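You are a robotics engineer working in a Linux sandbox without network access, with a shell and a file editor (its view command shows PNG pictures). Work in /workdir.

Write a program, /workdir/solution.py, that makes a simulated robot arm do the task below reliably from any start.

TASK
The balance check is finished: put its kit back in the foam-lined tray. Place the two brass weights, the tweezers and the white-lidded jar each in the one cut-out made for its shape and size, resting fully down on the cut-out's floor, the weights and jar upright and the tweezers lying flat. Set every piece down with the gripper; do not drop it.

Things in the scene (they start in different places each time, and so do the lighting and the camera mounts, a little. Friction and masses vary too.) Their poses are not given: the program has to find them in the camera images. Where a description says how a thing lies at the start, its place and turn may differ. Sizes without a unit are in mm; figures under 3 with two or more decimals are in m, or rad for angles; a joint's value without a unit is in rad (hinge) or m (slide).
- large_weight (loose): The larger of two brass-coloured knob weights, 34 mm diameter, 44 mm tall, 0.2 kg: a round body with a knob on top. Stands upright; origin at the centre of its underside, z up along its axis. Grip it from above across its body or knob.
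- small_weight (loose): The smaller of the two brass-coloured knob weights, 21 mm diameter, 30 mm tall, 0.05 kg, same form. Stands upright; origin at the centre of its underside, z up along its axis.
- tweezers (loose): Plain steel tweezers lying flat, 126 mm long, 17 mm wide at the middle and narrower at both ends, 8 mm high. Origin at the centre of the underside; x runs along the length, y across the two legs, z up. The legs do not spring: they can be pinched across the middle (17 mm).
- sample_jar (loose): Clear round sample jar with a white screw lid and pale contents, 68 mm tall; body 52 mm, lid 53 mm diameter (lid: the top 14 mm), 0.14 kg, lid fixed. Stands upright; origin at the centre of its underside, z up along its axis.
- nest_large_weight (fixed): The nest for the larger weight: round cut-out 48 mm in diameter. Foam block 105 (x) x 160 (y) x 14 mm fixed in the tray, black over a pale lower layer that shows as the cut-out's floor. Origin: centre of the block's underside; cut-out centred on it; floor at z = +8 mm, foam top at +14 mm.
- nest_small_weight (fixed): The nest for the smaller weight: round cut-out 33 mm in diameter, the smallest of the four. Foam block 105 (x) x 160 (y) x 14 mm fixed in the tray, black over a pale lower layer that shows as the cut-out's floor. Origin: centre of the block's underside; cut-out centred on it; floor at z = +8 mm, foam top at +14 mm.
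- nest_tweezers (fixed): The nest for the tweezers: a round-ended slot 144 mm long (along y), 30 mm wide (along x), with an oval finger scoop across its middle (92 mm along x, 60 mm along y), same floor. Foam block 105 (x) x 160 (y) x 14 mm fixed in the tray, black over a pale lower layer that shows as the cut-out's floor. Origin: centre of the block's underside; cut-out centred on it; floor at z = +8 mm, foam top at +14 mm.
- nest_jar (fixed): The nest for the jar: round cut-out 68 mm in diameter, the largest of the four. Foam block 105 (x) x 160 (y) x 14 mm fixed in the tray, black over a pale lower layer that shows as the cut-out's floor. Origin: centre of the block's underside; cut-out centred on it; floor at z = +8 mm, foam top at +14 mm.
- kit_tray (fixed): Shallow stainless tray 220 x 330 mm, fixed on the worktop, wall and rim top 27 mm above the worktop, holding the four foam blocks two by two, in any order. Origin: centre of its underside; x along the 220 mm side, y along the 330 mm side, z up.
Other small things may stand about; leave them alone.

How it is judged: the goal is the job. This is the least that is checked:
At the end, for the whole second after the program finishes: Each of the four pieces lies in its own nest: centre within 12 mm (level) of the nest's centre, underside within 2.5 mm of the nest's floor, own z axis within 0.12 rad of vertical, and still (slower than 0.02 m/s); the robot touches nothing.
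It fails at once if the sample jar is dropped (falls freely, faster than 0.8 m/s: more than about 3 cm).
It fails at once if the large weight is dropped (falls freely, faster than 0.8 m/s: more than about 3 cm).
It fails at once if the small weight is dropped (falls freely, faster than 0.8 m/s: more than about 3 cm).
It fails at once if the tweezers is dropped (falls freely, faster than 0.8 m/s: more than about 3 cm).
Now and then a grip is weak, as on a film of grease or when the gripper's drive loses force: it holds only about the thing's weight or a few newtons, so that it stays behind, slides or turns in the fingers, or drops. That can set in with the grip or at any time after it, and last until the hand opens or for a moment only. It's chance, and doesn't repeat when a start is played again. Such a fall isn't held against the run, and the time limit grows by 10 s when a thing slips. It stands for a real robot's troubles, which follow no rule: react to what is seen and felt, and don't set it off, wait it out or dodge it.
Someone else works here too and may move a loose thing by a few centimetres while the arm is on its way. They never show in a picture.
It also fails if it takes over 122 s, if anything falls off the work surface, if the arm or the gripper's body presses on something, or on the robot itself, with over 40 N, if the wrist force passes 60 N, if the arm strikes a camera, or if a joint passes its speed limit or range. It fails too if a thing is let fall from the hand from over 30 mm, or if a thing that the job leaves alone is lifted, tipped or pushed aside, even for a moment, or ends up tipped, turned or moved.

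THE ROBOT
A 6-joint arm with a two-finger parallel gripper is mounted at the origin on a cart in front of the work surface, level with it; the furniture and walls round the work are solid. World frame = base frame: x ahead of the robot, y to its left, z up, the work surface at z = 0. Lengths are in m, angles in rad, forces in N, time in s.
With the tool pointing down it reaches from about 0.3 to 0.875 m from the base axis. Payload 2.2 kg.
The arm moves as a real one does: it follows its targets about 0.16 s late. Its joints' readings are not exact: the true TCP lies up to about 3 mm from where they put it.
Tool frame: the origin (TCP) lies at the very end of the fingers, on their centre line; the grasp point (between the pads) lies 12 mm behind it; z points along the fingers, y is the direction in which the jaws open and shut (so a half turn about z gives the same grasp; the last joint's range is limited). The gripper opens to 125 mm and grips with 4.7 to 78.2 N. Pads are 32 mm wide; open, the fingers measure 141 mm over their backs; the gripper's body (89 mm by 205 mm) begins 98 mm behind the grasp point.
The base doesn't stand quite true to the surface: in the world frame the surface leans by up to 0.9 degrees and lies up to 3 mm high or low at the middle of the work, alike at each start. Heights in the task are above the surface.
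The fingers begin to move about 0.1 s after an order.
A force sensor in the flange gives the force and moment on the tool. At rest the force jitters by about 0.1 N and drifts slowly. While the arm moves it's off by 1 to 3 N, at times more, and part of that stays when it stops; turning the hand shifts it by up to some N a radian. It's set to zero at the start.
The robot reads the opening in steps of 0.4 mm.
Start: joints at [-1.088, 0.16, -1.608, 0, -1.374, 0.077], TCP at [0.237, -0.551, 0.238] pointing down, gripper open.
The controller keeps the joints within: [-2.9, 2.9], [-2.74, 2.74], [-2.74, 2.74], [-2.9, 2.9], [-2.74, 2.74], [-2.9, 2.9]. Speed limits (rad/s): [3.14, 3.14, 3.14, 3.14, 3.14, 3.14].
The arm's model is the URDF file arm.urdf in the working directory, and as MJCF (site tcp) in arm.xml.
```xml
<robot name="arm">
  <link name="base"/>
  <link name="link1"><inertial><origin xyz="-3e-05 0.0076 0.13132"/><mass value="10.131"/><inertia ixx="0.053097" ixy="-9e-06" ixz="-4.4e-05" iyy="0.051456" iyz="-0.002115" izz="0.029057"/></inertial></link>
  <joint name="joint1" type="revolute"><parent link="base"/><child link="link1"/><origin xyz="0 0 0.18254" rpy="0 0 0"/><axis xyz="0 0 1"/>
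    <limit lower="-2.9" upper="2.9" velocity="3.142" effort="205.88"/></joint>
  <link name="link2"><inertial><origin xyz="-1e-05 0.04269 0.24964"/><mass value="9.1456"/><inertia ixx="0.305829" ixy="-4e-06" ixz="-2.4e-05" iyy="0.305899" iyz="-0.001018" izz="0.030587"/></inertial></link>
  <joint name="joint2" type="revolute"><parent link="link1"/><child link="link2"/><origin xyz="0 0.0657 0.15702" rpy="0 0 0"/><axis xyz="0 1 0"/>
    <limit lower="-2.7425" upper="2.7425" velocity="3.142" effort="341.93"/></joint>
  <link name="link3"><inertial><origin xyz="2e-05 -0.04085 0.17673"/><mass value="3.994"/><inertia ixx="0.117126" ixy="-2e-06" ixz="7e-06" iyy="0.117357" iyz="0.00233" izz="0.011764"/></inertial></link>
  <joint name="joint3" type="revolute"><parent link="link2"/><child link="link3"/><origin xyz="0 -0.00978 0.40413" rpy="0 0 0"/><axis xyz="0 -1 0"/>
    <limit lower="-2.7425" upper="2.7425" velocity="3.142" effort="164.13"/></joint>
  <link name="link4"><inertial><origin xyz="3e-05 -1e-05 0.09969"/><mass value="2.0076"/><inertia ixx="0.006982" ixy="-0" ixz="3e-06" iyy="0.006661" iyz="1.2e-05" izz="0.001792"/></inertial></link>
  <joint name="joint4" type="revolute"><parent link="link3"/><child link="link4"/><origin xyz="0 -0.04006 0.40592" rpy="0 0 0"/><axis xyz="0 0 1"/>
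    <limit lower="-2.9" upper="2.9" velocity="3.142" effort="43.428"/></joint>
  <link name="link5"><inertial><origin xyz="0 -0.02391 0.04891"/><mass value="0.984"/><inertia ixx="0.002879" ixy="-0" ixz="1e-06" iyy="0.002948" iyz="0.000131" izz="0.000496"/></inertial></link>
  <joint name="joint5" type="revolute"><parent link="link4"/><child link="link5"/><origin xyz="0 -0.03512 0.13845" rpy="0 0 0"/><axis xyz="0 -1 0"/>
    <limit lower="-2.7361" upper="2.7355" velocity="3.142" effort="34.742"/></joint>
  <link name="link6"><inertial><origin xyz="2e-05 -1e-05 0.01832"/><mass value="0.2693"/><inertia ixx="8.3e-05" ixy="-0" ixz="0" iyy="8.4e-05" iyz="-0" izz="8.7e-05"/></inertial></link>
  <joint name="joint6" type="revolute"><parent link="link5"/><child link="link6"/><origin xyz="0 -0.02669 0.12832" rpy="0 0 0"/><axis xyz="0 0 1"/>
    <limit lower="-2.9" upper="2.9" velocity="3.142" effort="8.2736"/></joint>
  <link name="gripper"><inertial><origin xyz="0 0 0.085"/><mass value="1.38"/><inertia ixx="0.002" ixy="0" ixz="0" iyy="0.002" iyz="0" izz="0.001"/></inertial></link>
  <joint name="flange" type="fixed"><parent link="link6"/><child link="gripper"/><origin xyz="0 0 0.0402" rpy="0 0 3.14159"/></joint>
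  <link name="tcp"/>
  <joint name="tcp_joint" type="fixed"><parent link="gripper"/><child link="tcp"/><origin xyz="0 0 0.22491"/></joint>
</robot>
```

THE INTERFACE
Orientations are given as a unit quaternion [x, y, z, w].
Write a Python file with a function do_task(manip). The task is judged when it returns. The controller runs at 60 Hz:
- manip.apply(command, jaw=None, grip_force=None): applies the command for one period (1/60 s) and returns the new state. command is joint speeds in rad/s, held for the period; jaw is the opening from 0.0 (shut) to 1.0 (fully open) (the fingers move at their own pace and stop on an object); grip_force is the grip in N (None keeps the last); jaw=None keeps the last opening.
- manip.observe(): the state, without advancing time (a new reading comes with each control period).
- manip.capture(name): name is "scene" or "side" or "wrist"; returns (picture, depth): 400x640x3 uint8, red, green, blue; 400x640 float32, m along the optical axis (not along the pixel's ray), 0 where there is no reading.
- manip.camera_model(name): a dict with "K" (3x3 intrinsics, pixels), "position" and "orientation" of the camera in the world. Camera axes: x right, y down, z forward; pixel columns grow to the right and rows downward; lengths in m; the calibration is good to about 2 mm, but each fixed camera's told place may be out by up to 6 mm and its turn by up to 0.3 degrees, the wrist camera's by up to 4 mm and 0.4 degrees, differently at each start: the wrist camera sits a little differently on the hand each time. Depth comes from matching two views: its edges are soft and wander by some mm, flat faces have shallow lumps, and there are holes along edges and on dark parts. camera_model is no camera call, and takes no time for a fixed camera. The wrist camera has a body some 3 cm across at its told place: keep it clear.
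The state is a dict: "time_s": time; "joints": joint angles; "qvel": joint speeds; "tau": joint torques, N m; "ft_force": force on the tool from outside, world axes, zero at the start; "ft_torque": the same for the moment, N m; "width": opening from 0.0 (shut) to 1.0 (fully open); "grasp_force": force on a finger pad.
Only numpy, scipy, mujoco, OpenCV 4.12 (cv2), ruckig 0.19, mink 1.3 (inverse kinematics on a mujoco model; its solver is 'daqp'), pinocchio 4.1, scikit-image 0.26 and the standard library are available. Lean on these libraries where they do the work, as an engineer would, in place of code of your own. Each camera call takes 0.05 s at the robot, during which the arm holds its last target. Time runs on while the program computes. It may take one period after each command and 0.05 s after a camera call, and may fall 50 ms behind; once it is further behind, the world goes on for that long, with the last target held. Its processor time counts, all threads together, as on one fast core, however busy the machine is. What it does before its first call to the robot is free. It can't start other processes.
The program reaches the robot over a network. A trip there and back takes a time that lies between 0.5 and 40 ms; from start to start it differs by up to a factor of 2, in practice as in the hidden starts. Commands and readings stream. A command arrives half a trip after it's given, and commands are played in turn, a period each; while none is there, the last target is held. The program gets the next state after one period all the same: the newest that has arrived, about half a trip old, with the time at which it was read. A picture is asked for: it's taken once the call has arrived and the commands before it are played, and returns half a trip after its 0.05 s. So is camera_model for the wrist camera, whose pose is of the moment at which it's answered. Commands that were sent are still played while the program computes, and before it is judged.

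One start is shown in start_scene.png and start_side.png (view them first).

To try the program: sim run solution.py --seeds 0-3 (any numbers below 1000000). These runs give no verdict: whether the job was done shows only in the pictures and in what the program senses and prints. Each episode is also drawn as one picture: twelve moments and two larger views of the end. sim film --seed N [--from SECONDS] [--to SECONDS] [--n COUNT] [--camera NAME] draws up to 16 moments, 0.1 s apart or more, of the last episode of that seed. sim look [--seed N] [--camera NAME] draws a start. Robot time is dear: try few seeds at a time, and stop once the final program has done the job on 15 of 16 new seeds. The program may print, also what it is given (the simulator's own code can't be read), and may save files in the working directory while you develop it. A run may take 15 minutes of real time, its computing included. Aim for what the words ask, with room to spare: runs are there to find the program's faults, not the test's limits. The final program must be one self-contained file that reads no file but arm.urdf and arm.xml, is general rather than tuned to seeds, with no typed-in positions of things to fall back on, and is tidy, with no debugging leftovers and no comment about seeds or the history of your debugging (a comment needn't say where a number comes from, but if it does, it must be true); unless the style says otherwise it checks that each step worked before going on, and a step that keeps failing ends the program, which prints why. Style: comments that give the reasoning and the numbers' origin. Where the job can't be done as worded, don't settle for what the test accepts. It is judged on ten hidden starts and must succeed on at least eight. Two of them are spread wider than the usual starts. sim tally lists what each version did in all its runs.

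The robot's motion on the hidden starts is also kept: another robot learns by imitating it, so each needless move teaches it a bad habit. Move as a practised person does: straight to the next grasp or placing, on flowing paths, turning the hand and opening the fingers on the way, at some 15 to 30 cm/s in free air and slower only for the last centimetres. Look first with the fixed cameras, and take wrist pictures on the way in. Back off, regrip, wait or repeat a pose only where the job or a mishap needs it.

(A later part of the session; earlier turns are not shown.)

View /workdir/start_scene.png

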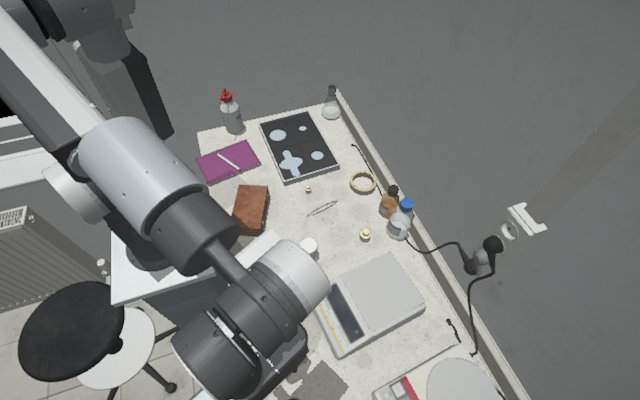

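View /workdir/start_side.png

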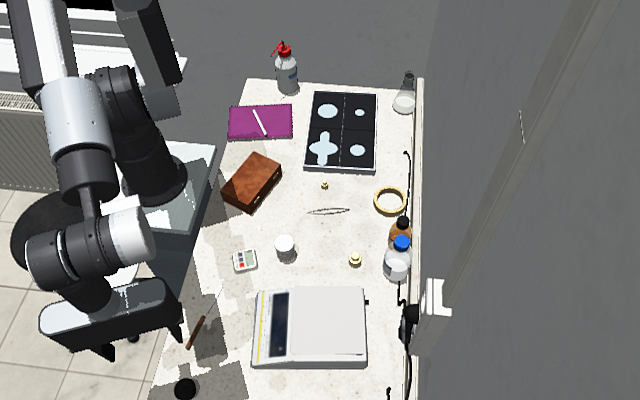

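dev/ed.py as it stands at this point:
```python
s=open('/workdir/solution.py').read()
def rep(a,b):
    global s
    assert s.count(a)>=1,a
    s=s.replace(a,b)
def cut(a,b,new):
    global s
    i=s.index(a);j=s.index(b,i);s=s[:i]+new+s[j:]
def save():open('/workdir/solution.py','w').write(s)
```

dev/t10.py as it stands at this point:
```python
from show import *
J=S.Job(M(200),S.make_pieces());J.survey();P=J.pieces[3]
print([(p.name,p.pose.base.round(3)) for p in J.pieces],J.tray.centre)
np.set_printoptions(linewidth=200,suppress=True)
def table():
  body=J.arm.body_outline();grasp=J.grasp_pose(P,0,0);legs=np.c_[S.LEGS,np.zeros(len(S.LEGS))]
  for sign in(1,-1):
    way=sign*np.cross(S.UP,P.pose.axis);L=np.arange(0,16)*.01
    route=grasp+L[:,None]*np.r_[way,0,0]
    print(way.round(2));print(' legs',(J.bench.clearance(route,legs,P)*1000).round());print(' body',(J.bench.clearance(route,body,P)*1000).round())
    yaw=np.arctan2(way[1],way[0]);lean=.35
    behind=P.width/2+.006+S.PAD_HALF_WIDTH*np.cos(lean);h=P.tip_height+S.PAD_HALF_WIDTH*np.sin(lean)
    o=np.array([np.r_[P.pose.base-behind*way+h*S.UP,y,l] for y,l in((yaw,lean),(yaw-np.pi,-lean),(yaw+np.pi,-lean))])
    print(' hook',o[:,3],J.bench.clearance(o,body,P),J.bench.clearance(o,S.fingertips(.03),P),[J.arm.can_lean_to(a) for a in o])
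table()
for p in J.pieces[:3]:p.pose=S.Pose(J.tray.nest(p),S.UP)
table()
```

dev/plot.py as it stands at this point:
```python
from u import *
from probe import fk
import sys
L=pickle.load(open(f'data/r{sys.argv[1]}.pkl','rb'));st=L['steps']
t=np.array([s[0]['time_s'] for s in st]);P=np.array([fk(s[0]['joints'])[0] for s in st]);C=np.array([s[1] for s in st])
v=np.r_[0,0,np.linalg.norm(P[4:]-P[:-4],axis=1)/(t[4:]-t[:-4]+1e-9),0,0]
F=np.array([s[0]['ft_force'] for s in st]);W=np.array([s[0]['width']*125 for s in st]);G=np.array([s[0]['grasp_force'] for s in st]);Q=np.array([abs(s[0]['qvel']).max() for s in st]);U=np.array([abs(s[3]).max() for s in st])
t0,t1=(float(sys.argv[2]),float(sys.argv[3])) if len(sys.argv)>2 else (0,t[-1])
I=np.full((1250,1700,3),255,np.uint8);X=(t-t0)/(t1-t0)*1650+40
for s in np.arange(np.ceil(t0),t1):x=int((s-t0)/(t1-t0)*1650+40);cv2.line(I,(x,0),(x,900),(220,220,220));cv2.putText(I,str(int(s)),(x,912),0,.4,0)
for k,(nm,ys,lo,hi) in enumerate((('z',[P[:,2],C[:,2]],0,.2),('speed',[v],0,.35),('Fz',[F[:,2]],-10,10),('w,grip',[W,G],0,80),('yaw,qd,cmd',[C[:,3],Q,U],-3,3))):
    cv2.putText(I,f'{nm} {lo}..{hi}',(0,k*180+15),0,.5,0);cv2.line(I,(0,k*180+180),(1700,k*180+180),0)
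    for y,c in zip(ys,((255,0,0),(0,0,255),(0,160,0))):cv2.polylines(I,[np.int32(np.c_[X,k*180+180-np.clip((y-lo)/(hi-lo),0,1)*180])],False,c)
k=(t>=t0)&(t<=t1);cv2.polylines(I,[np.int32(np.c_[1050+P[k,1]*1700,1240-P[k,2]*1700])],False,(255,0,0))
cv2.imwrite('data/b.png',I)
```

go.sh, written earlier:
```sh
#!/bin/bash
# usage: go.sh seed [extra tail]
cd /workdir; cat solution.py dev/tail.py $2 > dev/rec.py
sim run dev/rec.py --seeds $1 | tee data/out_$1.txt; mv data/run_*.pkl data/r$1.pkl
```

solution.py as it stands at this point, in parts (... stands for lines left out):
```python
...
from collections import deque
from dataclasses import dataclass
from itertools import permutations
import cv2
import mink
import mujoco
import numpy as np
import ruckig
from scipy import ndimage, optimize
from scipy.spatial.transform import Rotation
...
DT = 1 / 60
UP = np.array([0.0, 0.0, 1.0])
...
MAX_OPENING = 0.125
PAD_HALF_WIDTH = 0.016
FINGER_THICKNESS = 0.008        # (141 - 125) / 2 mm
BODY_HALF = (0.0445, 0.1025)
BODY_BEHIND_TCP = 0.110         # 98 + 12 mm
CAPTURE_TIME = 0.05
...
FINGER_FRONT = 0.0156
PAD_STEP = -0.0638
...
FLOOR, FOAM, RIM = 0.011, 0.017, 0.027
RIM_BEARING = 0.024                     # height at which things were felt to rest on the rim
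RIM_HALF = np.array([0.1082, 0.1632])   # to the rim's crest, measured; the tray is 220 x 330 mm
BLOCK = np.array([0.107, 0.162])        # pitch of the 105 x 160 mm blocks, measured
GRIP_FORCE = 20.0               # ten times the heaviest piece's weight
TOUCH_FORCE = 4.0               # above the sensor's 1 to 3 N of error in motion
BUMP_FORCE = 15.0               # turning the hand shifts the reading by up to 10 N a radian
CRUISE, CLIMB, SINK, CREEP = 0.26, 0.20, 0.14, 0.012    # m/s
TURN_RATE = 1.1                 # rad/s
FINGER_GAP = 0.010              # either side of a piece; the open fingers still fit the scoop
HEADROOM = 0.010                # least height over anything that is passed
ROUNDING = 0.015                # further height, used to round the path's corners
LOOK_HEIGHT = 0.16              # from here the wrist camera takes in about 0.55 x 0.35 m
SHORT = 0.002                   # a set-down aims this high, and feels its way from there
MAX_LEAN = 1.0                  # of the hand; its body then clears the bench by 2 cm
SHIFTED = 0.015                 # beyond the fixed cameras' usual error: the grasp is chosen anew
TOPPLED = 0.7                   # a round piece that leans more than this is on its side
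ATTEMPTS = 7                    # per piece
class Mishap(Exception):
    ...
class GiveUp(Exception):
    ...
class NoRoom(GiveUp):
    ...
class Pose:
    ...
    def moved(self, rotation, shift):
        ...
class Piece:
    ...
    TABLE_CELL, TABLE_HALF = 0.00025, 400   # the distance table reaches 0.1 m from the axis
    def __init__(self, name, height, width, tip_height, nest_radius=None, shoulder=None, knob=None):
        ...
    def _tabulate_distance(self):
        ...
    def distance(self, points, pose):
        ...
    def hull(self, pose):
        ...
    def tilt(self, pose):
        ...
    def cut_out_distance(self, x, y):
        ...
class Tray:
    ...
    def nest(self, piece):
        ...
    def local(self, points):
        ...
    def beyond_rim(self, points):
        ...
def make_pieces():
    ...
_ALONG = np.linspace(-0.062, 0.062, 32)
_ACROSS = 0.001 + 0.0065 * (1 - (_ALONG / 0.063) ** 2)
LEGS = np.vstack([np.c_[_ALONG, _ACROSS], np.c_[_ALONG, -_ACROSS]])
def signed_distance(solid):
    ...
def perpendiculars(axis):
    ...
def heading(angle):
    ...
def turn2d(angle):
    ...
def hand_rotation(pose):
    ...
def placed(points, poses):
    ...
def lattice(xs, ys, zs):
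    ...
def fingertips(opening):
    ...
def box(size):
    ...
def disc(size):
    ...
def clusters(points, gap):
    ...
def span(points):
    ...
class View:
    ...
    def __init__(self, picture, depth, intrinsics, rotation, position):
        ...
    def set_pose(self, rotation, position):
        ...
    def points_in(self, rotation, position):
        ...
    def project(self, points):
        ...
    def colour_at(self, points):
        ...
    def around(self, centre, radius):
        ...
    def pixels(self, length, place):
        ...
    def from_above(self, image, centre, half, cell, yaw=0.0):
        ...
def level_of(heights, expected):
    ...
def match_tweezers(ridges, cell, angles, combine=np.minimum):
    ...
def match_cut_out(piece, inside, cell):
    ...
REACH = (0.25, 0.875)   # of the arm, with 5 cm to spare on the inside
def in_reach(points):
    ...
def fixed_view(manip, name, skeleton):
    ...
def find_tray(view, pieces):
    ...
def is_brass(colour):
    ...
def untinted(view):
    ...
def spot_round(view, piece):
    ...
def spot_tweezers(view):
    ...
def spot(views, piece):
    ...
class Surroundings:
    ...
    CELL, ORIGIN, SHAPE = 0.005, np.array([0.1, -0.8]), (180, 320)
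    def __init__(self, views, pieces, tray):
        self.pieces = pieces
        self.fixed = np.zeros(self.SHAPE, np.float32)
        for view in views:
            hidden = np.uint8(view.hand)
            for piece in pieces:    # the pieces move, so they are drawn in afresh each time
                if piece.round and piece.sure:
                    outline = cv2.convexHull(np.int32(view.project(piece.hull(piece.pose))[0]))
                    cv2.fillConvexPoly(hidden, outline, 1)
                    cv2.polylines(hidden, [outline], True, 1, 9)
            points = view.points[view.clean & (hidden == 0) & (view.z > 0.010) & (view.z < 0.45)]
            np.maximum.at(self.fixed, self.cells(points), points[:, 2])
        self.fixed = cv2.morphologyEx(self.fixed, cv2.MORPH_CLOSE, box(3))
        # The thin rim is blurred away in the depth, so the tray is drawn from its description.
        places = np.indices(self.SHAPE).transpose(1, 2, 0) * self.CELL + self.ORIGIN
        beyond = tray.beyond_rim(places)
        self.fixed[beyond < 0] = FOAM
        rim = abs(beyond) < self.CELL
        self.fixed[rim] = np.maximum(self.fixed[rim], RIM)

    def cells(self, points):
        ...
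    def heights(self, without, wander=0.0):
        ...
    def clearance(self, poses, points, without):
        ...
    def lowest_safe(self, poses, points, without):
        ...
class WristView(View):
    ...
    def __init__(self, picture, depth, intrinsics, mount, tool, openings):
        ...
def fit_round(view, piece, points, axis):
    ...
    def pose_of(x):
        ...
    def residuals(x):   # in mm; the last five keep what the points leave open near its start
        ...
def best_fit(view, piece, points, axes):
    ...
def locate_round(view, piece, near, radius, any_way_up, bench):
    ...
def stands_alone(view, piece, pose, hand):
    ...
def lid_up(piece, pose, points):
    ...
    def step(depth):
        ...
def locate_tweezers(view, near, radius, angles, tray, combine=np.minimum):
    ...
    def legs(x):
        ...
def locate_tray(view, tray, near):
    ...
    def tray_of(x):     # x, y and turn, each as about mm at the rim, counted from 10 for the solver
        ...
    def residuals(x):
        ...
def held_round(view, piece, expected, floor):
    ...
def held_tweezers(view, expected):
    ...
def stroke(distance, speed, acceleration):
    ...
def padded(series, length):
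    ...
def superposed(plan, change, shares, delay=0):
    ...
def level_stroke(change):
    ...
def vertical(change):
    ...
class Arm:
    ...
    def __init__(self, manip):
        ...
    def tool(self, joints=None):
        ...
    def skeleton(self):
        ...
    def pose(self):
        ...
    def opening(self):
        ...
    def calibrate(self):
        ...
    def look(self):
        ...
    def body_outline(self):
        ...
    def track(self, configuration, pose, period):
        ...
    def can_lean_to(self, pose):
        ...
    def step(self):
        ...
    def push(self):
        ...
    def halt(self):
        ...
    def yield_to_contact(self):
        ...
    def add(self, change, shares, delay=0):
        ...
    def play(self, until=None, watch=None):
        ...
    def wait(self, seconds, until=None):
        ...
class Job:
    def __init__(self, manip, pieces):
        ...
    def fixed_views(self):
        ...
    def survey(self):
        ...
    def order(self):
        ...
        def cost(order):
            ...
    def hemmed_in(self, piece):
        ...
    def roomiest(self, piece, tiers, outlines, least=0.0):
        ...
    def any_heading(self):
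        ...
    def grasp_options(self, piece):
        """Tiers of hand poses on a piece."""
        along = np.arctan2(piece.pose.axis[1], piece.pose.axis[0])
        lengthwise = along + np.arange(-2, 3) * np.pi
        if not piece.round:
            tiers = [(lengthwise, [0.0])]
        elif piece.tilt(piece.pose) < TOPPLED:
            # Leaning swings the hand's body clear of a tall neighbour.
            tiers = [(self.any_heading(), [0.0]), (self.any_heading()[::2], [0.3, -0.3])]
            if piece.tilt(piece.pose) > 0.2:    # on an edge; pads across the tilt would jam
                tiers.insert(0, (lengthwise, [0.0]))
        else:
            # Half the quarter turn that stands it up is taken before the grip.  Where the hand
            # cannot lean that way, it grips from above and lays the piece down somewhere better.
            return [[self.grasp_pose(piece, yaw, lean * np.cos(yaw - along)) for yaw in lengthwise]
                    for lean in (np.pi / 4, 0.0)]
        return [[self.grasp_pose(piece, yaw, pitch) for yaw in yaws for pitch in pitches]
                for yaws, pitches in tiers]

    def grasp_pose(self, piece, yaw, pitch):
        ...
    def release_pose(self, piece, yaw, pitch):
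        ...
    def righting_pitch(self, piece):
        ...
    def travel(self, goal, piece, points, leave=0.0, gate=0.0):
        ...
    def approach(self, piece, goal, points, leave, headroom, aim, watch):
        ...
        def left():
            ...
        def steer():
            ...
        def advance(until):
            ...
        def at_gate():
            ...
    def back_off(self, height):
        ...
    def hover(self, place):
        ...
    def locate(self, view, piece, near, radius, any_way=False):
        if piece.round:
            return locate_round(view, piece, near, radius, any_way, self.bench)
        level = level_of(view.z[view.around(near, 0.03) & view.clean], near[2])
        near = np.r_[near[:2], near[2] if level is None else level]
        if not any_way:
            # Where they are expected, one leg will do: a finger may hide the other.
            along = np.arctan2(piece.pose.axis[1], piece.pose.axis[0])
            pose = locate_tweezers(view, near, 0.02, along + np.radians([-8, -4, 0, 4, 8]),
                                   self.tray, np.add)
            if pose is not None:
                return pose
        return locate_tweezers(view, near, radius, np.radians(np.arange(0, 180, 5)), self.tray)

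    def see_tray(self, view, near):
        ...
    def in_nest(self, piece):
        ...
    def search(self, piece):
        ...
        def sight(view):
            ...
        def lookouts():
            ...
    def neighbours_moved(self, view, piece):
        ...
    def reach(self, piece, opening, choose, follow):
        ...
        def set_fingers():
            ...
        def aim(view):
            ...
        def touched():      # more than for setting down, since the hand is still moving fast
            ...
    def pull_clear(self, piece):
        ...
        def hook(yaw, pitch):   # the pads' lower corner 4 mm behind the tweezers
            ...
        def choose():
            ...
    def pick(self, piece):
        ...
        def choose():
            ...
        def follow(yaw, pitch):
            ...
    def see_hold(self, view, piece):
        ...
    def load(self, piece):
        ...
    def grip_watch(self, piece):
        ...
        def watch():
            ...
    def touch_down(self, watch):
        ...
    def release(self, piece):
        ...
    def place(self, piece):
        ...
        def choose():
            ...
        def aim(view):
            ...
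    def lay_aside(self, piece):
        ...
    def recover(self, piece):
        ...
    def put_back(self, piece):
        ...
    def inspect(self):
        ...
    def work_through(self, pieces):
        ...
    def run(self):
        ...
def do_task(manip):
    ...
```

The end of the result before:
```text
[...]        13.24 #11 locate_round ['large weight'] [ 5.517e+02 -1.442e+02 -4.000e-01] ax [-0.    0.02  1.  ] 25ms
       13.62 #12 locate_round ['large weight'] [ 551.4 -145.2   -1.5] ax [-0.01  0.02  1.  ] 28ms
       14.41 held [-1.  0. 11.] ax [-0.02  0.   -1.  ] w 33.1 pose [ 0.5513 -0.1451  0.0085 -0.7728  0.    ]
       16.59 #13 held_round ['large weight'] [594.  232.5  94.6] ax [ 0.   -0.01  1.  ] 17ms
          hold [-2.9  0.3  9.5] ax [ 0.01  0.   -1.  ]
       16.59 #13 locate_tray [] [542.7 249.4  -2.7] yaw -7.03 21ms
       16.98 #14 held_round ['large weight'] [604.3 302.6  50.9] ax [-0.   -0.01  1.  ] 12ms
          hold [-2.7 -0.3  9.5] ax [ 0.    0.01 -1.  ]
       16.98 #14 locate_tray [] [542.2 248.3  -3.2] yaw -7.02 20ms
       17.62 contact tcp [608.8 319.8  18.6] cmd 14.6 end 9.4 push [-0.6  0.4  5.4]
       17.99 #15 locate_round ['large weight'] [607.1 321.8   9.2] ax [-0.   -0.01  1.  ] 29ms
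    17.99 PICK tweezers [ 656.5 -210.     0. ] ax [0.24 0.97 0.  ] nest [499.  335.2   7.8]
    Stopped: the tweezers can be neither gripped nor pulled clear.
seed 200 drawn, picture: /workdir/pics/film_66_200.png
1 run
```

```bash
cd /workdir; cat > dev/dbg.py <<'E'

_survey=Job.survey
def survey(J):
  _survey(J);P=J.pieces[3]
  np.set_printoptions(linewidth=250,suppress=True)
  for p in J.pieces[:3]:p.pose=Pose(J.tray.nest(p),UP)
  body=J.arm.body_outline();grasp=J.grasp_pose(P,0,0);legs=np.c_[LEGS,np.zeros(len(LEGS))]
  for sign in(1,-1):
    way=sign*np.cross(UP,P.pose.axis);L=np.arange(0,16)*.01
    route=grasp+L[:,None]*np.r_[way,0,0]
    print(way.round(2));print(' legs',(J.bench.clearance(route,legs,P)*1000).round());print(' body',(J.bench.clearance(route,body,P)*1000).round())
  H=J.bench.fixed;b=P.pose.base
  xs=b[0]+np.arange(-.14,.08,.005)
  for y in b[1]+np.arange(.09,-.1,-.005):print('%.3f'%y,' '.join('%3d'%h if h else '  .' for h in H[J.bench.cells(np.c_[xs,xs*0+y])]*1000))
  raise GiveUp('dbg')
Job.survey=survey
E
cat solution.py dev/dbg.py > dev/rec.py; sim run dev/rec.py --seeds 200
```

```text
seed 200: ran (1.92 s, 0.42 s of it while the program computed)
  peaks (forces smoothed over 0.04 s; joint_speed as a share of its limit): {'wrist_N': 0.16, 'joint_speed': 0.0}
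  printed:
    [-0.97  0.24  0.  ]
     legs [22. 12.  2. -2.  8. 15. 24. 35. 44. 55. 62. 64. 69. 68. 73. 76.]
     body [-19. -18. -18. -18. -12.  -4.   2.  12.  22.  32.  40.  50.  61.  71.  82.  90.]
    [ 0.97 -0.24 -0.  ]
     legs [ 22.  24.  15.   8.  -2. -12. -18. -24. -23. -24. -22. -23. -22. -24. -24. -22.]
     body [-19. -18. -18. -19. -19. -18. -18. -19. -18. -18. -19. -18. -18. -19. -18. -18.]
    -0.120   .   .   .   .   .   .   .   .   .   .   .   .   .   .   .   .   .   .   .   .   .   .   .   .   .   .   .   .   .   .   .   .   .   .   .   .   .   .   .   .   .   .  86  86 124
    -0.125   .   .   .   .   .   .   .   .   .   .   .   .   .   .   .   .   .   .   .   .   .   .   .   .   .   .   .   .   .   .   .   .   .   .   .   .   .   .   .   .   .  78  94  97 125
    -0.130   .   .   .   .   .   .   .   .   .   .   .   .   .   .   .   .   .   .   .   .   .   .   .   .   .   .   .   .   .   .   .   .   .   .   .   .   .   .   .   .  77  85  94 123 125
    -0.135   .   .   .   .   .   .   .   .   .   .   .   .   .   .   .   .   .   .   .   .   .   .   .   .   .   .   .   .   .   .   .   .   .   .   .   .   .   .   .   .   .  85  97 116 131
    -0.140   .   .   .   .   .   .   .   .   .   .   .   .   .   .   .   .   .   .   .   .   .   .   .   .   .   .   .   .   .   .   .   .   .   .   .   .   .   .   .   .   .  86  96 109 122
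    -0.145   .   .   .   .   .   .   .   .   .   .   .   .   .   .   .   .   .   .   .   .   .   .   .   .   .   .   .   .   .   .   .   .   .   .   .   .   .   .   .   .   .  84  92 105 114
    -0.150   .   .   .   .   .   .   .   .   .   .   .   .   .   .   .   .   .   .   .   .   .   .   .   .   .   .   .   .   .   .   .   .   .   .   .   .   .   .   .   .   .  72  86  94 108
    -0.155   .   .   .   .   .   .   .   .   .   .   .   .   .   .   .   .   .   .   .   .   .   .   .   .   .   .   .   .   .   .   .   .   .   .   .   .   .   .   .   .   .   .  72  86  92
    -0.160   .   .   .   .   .   .   .   .   .   .   .   .   .   .   .   .   .   .   .   .   .   .   .   .   .   .   .   .   .   .   .   .   .   .   .   .   .   .   .   .   .   .   .  57  85
    -0.165   .   .   .   .   .   .   .   .   .   .   .   .   .   .   .   .   .   .   .   .   .   .   .   .   .   .   .   .   .   .   .   .   .   .   .   .   .   .   .   .   .   .   .   .   .
    -0.170   .   .   .   .   .   .   .   .   .   .   .   .   .   .   .   .   .   .   .   .   .   .   .   .   .   .   .   .   .   .   .   .   .   .   .   .   .   .   .   .   .   .   .   .   .
    -0.175   .   .   .   .   .   .   .   .   .   .   .   .   .   .   .   .   .   .   .   .   .   .   .   .   .   .   .   .   .   .   .   .   .   .   .   .   .   .   .   .   .   .   .   .   .
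    -0.180   .   .   .   .   .   .   .   .   .   .   .   .   .   .   .   .   .   .   .   .   .   .   .   .   .   .   .   .   .   .   .   .   .   .   .   .   .   .   .   .   .   .   .   .   .
    -0.185   .   .   .   .   .   .   .   .   .   .   .   .   .   .   .   .   .   .   .   .   .   .   .   .   .   .   .   .   .   .   .   .   .   .   .   .   .   .   .   .   .   .   .   .   .
    -0.190   .   .   .   .   .   .   .   .   .   .   .   .   .   .   .   .   .   .   .   .   .   .   .   .   .   .   .   .   .   .   .   .   .   .   .   .   .   .   .   .   .   .   .   .   .
    -0.195   .   .   .   .   .   .   .   .   .   .   .   .   .   .   .   .   .   .   .   .   .   .   .   .   .   .   .   .   .   .   .   .   .   .   .   .   .   .   .   .   .   .   .   . 157
    -0.200   .   .   .   .   .   .   .   .   .   .   .   .   .   .   .   .   .   .   .   .   .   .   .   .   .   .   .   .   .   .   .   .   .   .   .   .   .   .   . 108 124 124 124 157 161
    -0.205   .   .   .   .   .   .   .   .   .   .   .   .   .   .   .   .   .   .   .   .   .   .   .   .   .   .   .   .   .   .   .   .   .   .   .   .   .   .  12 113 122 132 132 163 163
    -0.210   .   .   .   .   .   .   .   .   .   .   .   .   .   .   .   .   .   .   .   .   .   .   .   .   .   .   .   .   .   .   .   .   .   .   .   .   .   . 103 115 122 137 158 165 167
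    -0.215   .   .   .   .   .   .   .   .   .   .   .   .   .   .   .   .   .   .   .   .   .   .   .   .   .   .   .   .   .   .   .   .   .   .   .   .   .   . 106 117 122 153 164 166 167
    -0.220   .   .   .   .   .   .   .   .   .   .   .   .   .   .   .   .   .   .   .   .   .   .   .   .   .   .   .   .   .   .   .   .   .   .   .   .   .   . 105 113 121 125 163 166 168
    -0.225   .   .   .   .   .   .   .   .   .   .   .   .   .   .   .   .   .   .   .   .   .   .   .   .   .   .   .   .   .   .   .   .   .   .   .   .   .   . 104 112 117 125 160 164 166
    -0.230   .   .   .   .   .   .   .   .   .   .   .   .   .   .   .   .   .   .   .   .   .   .   .   .   .   .   .   .   .   .   .   .   .   .   .   .   .   .   . 107 116 125 126 155 162
    -0.235   .   .   .   .   .   .   .   .   .   .   .   .   .   .   .   .   .   .   .   .   .   .   .   .   .   .   .   .   .   .   .   .   .   .   .   .   .   .   .   . 107 115 119 122 124
    -0.240   .   .   .   .   .   .   .   .   .   .   .   .   .   .   .   .   .   .   .   .   .   .   .   .   .   .   .   .   .   .   .   .   .   .   .   .   .   .   .   . 103 114 114 117 120
    -0.245   .   .   .   .   .   .   .   .   .   .   .   .   .   .   .   .   .   .   .   .   .   .   .   .   .   .   .   .   .   .   .   .   .   .   .   .   .   .   .   .   . 101 108 108 110
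    -0.250   .   .   .   .   .   .   .   .   .   .   .   .   .   .   .   .   .   .   .   .   .   .   .   .   .   .   .   .   .   .   .   .   .   .   .   .   .   .   .   .   .   .   .  97 105
    -0.255   .   .   .   .   .   .   .   .   .   .   .   .   .   .   .   .   .   .   .   .   .   .   .   .   .   .   .   .   .   .   .   .   .   .   .   .   .   .   .   .   .   .   .   .   .
    -0.260   .   .   .   .   .   .   .   .   .   .   .   .   .   .   .   .   .   .   .   .  10   .   .   .   .   .   .   .   .   .   .   .   .   .   .   .   .   .   .   .   .   .   .   .   .
    -0.265   .   .   .   .   .   .   .   .   .   .   .   .   .   .   .   .   .   .   .   .   .   .   .   .   .   .   .   .   .   .   .   .   .   .   .   .   .   .   .   .   .   .   .   .   .
    -0.270   .   .   .   .   .   .   .   .   .   .   .   .   .   .   .   .   .   .   .   .   .   .   .   .   .   .   .   .   .   .   .   .   .   .   .   .   .   .   .   .   .   .   .   .   .
    -0.275   .   .   .   .   .   .   .   .   .   .   .   .   .   .   .   .   .   .   .   .   .   .   .   .   .   .   .   .   .   .   .   .   .   .   .   .   .   .   .   .   .   .   .   .   .
    -0.280   .   .   .   .   .   .   .   .   .   .   .   .   .   .   .   .   .   .   .   .   .   .   .   .   .   .   .   .   .   .   .   .   .   .   .   .   .   .   .   .   .   .   .   .   .
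    -0.285   .   .   .   .   .   .   .   .   .   .   .   .   .   .   .   .   .   .   .   .   .   .   .   .   .   .   .   .   .   .   .   .   .   .   .   .   .   .   .   .   .   .   .   .   .
    -0.290   .   .   .   .   .   .   .   .   .   .   .   .   .   .   .   .   .   .   .   .   .   .   .   .   .   .   .   .   .   .   .   .   .   .   .   .   .   .   .   .   .   .   .   .   .
    -0.295   .   .   .   .   .   .   .   .   .   .   .   .   .   .   .   .   .   .   .   .   .   .   .   .   .   .   .   .   .   .   .   .   .   .   .   .   .   .   .   .   .   .   .   .   .
    -0.300   .   .   .   .   .   .   .   .   .   .   .   .   .   .   .   .   .   .   .   .   .   .   .   .   .   .   .   .   .   .   .   .   .   .   .   .   .   .   .   .   .   .   .   .   .
    -0.305   .   .   .   .   .   .   .   .   .   .   .   .   .   .   .   .   .   .   .   .   .   .   .   .  86  87  89  88  81  81   .   .   .   .   .   .   .   .   .   .   .   .   .   .   .
    Stopped: dbg.
1 run
```

```bash
cd /workdir; cat > dev/e1.py <<'E'
from ed import *
rep('''        # The thin rim is blurred away in the depth, so the tray is drawn from its description.
        places = np.indices(self.SHAPE).transpose(1, 2, 0) * self.CELL + self.ORIGIN
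''','''        # Lumps in the depth leave low specks on the bare worktop, and on the tweezers.
        places = np.indices(self.SHAPE).transpose(1, 2, 0) * self.CELL + self.ORIGIN
        patches, _ = ndimage.label(self.fixed > 0)
        specks = np.bincount(patches.ravel())[patches] < 5
        for piece in pieces:
            if piece.sure and not piece.round:
                offsets = places - piece.pose.base[:2]
                along, across = (offsets @ turn2d(np.arctan2(*piece.pose.axis[1::-1]))).T
                specks |= ((abs(along) < 0.07) & (abs(across) < 0.015)).T
        self.fixed[specks & (self.fixed < 0.016)] = 0
        # The thin rim is blurred away in the depth, so the tray is drawn from its description.
''')
save()
E
(cd dev; python e1.py); sed -n 197,206p solution.py; python dev/t10.py | head -4; dev/go.sh 200 | tail -32
```

```text
def heading(angle):
    return np.array([np.cos(angle), np.sin(angle), 0.0])


def turn2d(angle):
    return np.array([[np.cos(angle), -np.sin(angle)], [np.sin(angle), np.cos(angle)]])


def hand_rotation(pose):
    """Tool axes in the world, for one hand pose or many."""
[('large weight', array([ 0.551, -0.143,  0.   ])), ('small weight', array([ 0.412, -0.108,  0.   ])), ('jar', array([ 0.596, -0.047,  0.   ])), ('tweezers', array([ 0.656, -0.212,  0.   ]))] [0.54333189 0.25338301 0.        ]
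[-0.97  0.24  0.  ]
 legs [ 32.  32.  32.  38.  38.  40.  30.  22.  12.   2.  -4. -13. -13. -11.  -2.   8.]
 body [-18. -18. -22. -18. -13.  -2.   2.  12.  22.  32.  40.  51.  61.  72.  82.  92.]
    11.78 PICK large weight [ 551.1 -143.1    0. ] ax [0. 0. 1.] nest [605.2 320.9   9.7]
       13.38 #11 locate_round ['large weight'] [ 5.520e+02 -1.443e+02 -5.000e-01] ax [-0.    0.01  1.  ] 24ms
       13.77 #12 locate_round ['large weight'] [ 551.6 -144.8   -1.4] ax [-0.01  0.01  1.  ] 28ms
       14.55 held [-1.  0. 11.] ax [-0.01  0.   -1.  ] w 33.1 pose [ 0.5515 -0.1447  0.0086 -0.7728  0.    ]
       16.73 #13 held_round ['large weight'] [594.9 232.9  94.2] ax [ 0. -0.  1.] 12ms
          hold [-2.6 -0.1  9.5] ax [ 0.  0. -1.]
       16.73 #13 locate_tray [] [542.7 249.3  -2.6] yaw -7.11 16ms
       17.12 #14 held_round ['large weight'] [604.  302.2  50.6] ax [-0.  0.  1.] 16ms
          hold [-2.6  0.2  9.6] ax [-0.  0. -1.]
       17.12 #14 locate_tray [] [542.5 248.3  -3.1] yaw -7.01 20ms
       17.72 contact tcp [609.1 320.1  18.7] cmd 15.3 end 9.5 push [ 0.6 -0.3  6.1]
       18.08 #15 locate_round ['large weight'] [607.8 322.5   9.2] ax [-0.01 -0.01  1.  ] 28ms
    18.08 PICK tweezers [ 656.5 -210.     0. ] ax [0.24 0.97 0.  ] nest [499.3 335.3   7.9]
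       20.63 #16 locate_tweezers [] [ 658.7 -213.6    0.7] ax [0.22 0.98 0.  ] 36ms
       21.60 #17 locate_tweezers [] [ 657.9 -214.5    0. ] ax [0.22 0.98 0.  ] 48ms
       25.64 #18 locate_tweezers [] [ 580.  -194.3    0.6] ax [0.24 0.97 0.  ] 32ms
       26.29 held [-0.7  0.   2.3] ax [-1.  0. -0.] w 16.7 pose [ 0.58   -0.1943  0.0021 -1.8085  0.    ]
       28.57 #19 held_tweezers [] [513.4 245.9  91.1] ax [0.14 0.99 0.  ] 8ms
          hold [-0.7  0.   2.3] ax [-1.  0. -0.]
       28.57 #19 locate_tray [] [542.3 250.5  -3.4] yaw -6.90 16ms
       28.96 #20 held_tweezers [] [502.7 317.   48.4] ax [0.13 0.99 0.  ] 10ms
          hold [-0.7 -0.   2.3] ax [-1.  0. -0.]
       28.96 #20 locate_tray [] [542.3 248.4  -3.1] yaw -6.97 24ms
       29.56 contact tcp [500.6 334.4  11.4] cmd 8.1 end 2.2 push [-0.7  0.5  5.3]
       29.93 #21 locate_tweezers [] [501.3 335.6   9.4] ax [0.13 0.99 0.  ] 28ms
       31.32 #22 locate_round ['large weight'] [609.6 321.5   9.2] ax [-0.01 -0.    1.  ] 24ms
       31.32 #22 locate_round ['small weight'] [481.2 171.2   9.4] ax [0.06 0.04 1.  ] 24ms
       31.32 #22 locate_round ['jar'] [588.6 159.9   9.9] ax [-0.01  0.01  1.  ] 36ms
       31.32 #22 locate_tweezers [] [502.2 334.8   9. ] ax [0.12 0.99 0.  ] 32ms
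    All four pieces are in their nests.
seed 200 drawn, picture: /workdir/pics/film_68_200.png
1 run
```

```bash
cd /workdir; cat > dev/e1.py <<'E'
from ed import *
rep('''                offsets = places - piece.pose.base[:2]
                along, across = (offsets @ turn2d(np.arctan2(*piece.pose.axis[1::-1]))).T
                specks |= ((abs(along) < 0.07) & (abs(across) < 0.015)).T
''','''                along = np.arctan2(piece.pose.axis[1], piece.pose.axis[0])
                local = (places - piece.pose.base[:2]) @ turn2d(along)
                specks |= np.all(abs(local) < (0.07, 0.015), axis=-1)
''')
save()
E
(cd dev; python e1.py); python dev/t10.py | head -4;  sim film --seed 200 --from 20.5 --to 26.5 --n 12 --camera side
```

View /workdir/pics/film_68_200.png

```text
[('large weight', array([ 0.551, -0.143,  0.   ])), ('small weight', array([ 0.412, -0.108,  0.   ])), ('jar', array([ 0.596, -0.047,  0.   ])), ('tweezers', array([ 0.656, -0.212,  0.   ]))] [0.54333189 0.25338301 0.        ]
[-0.97  0.24  0.  ]
 legs [ 32.  32.  32.  38.  38.  40.  30.  22.  12.   2.  -4. -13. -13. -11.  -2.   8.]
 body [-18. -18. -22. -18. -13.  -2.   2.  12.  22.  32.  40.  51.  61.  72.  82.  92.]
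picture: /workdir/pics/part_2_200.png
```

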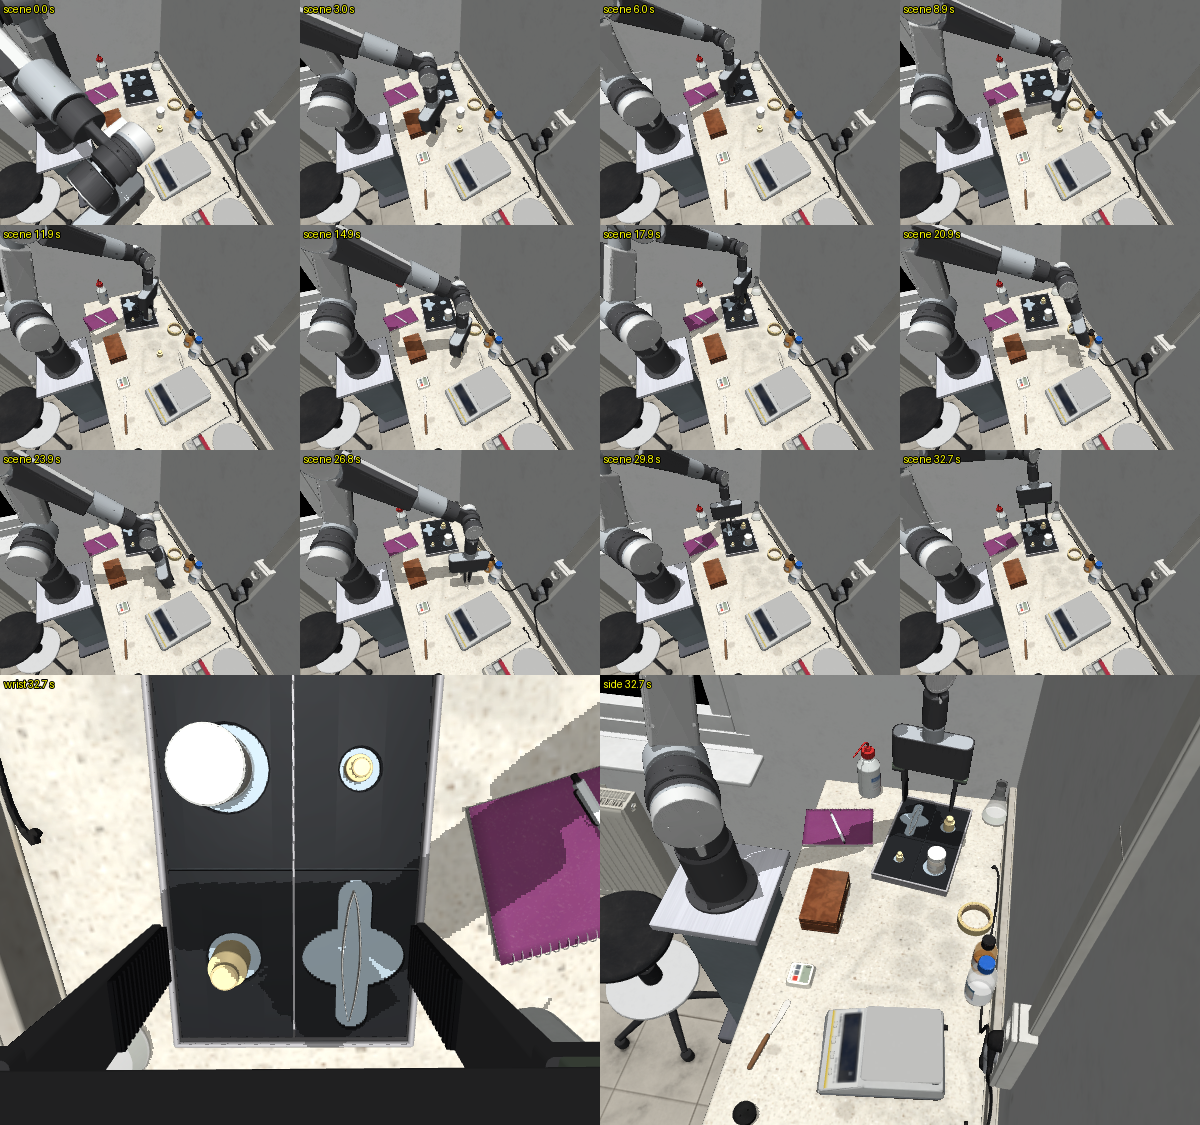

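View /workdir/pics/part_2_200.png

```bash
cd /workdir; python dev/plot.py 200 19 27; ls pics | tail -20
```

View /workdir/data/b.png

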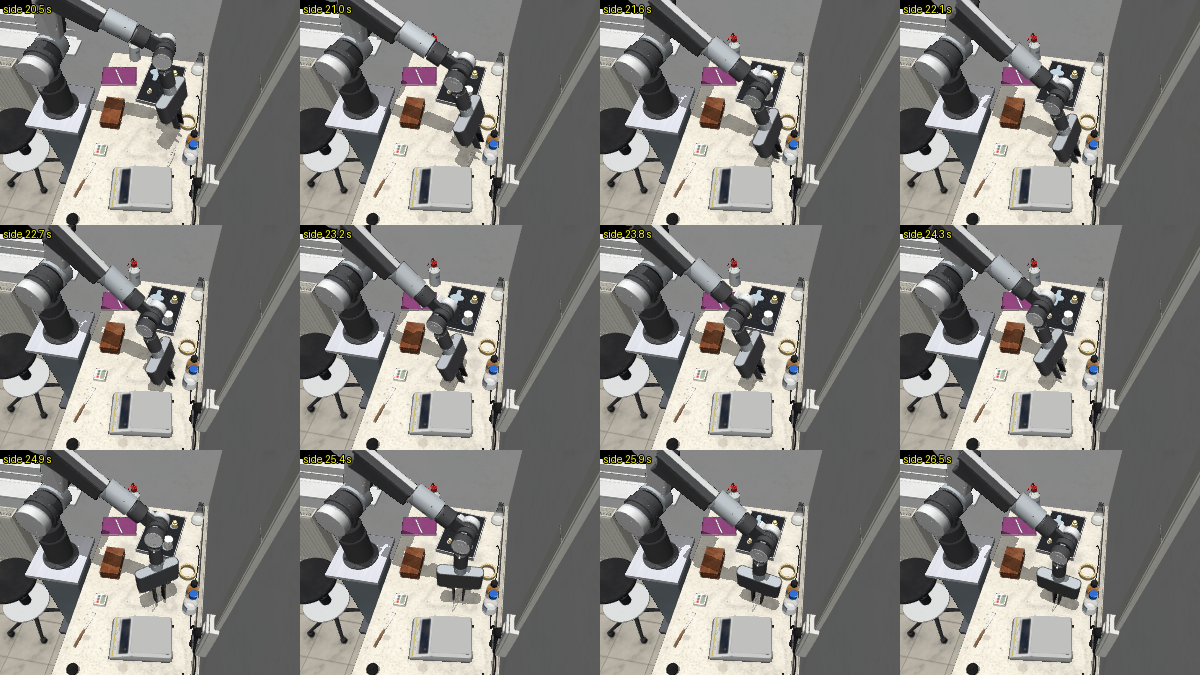

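```text
film_50_101.png
film_51_102.png
film_52_103.png
film_53_104.png
film_54_105.png
film_55_12.png
film_56_12.png
film_64_201.png
film_64_202.png
film_64_203.png
film_64_204.png
film_64_205.png
film_64_206.png
film_64_207.png
film_66_200.png
film_68_200.png
look_1.png
part_0_35.png
part_1_8.png
part_2_200.png
```

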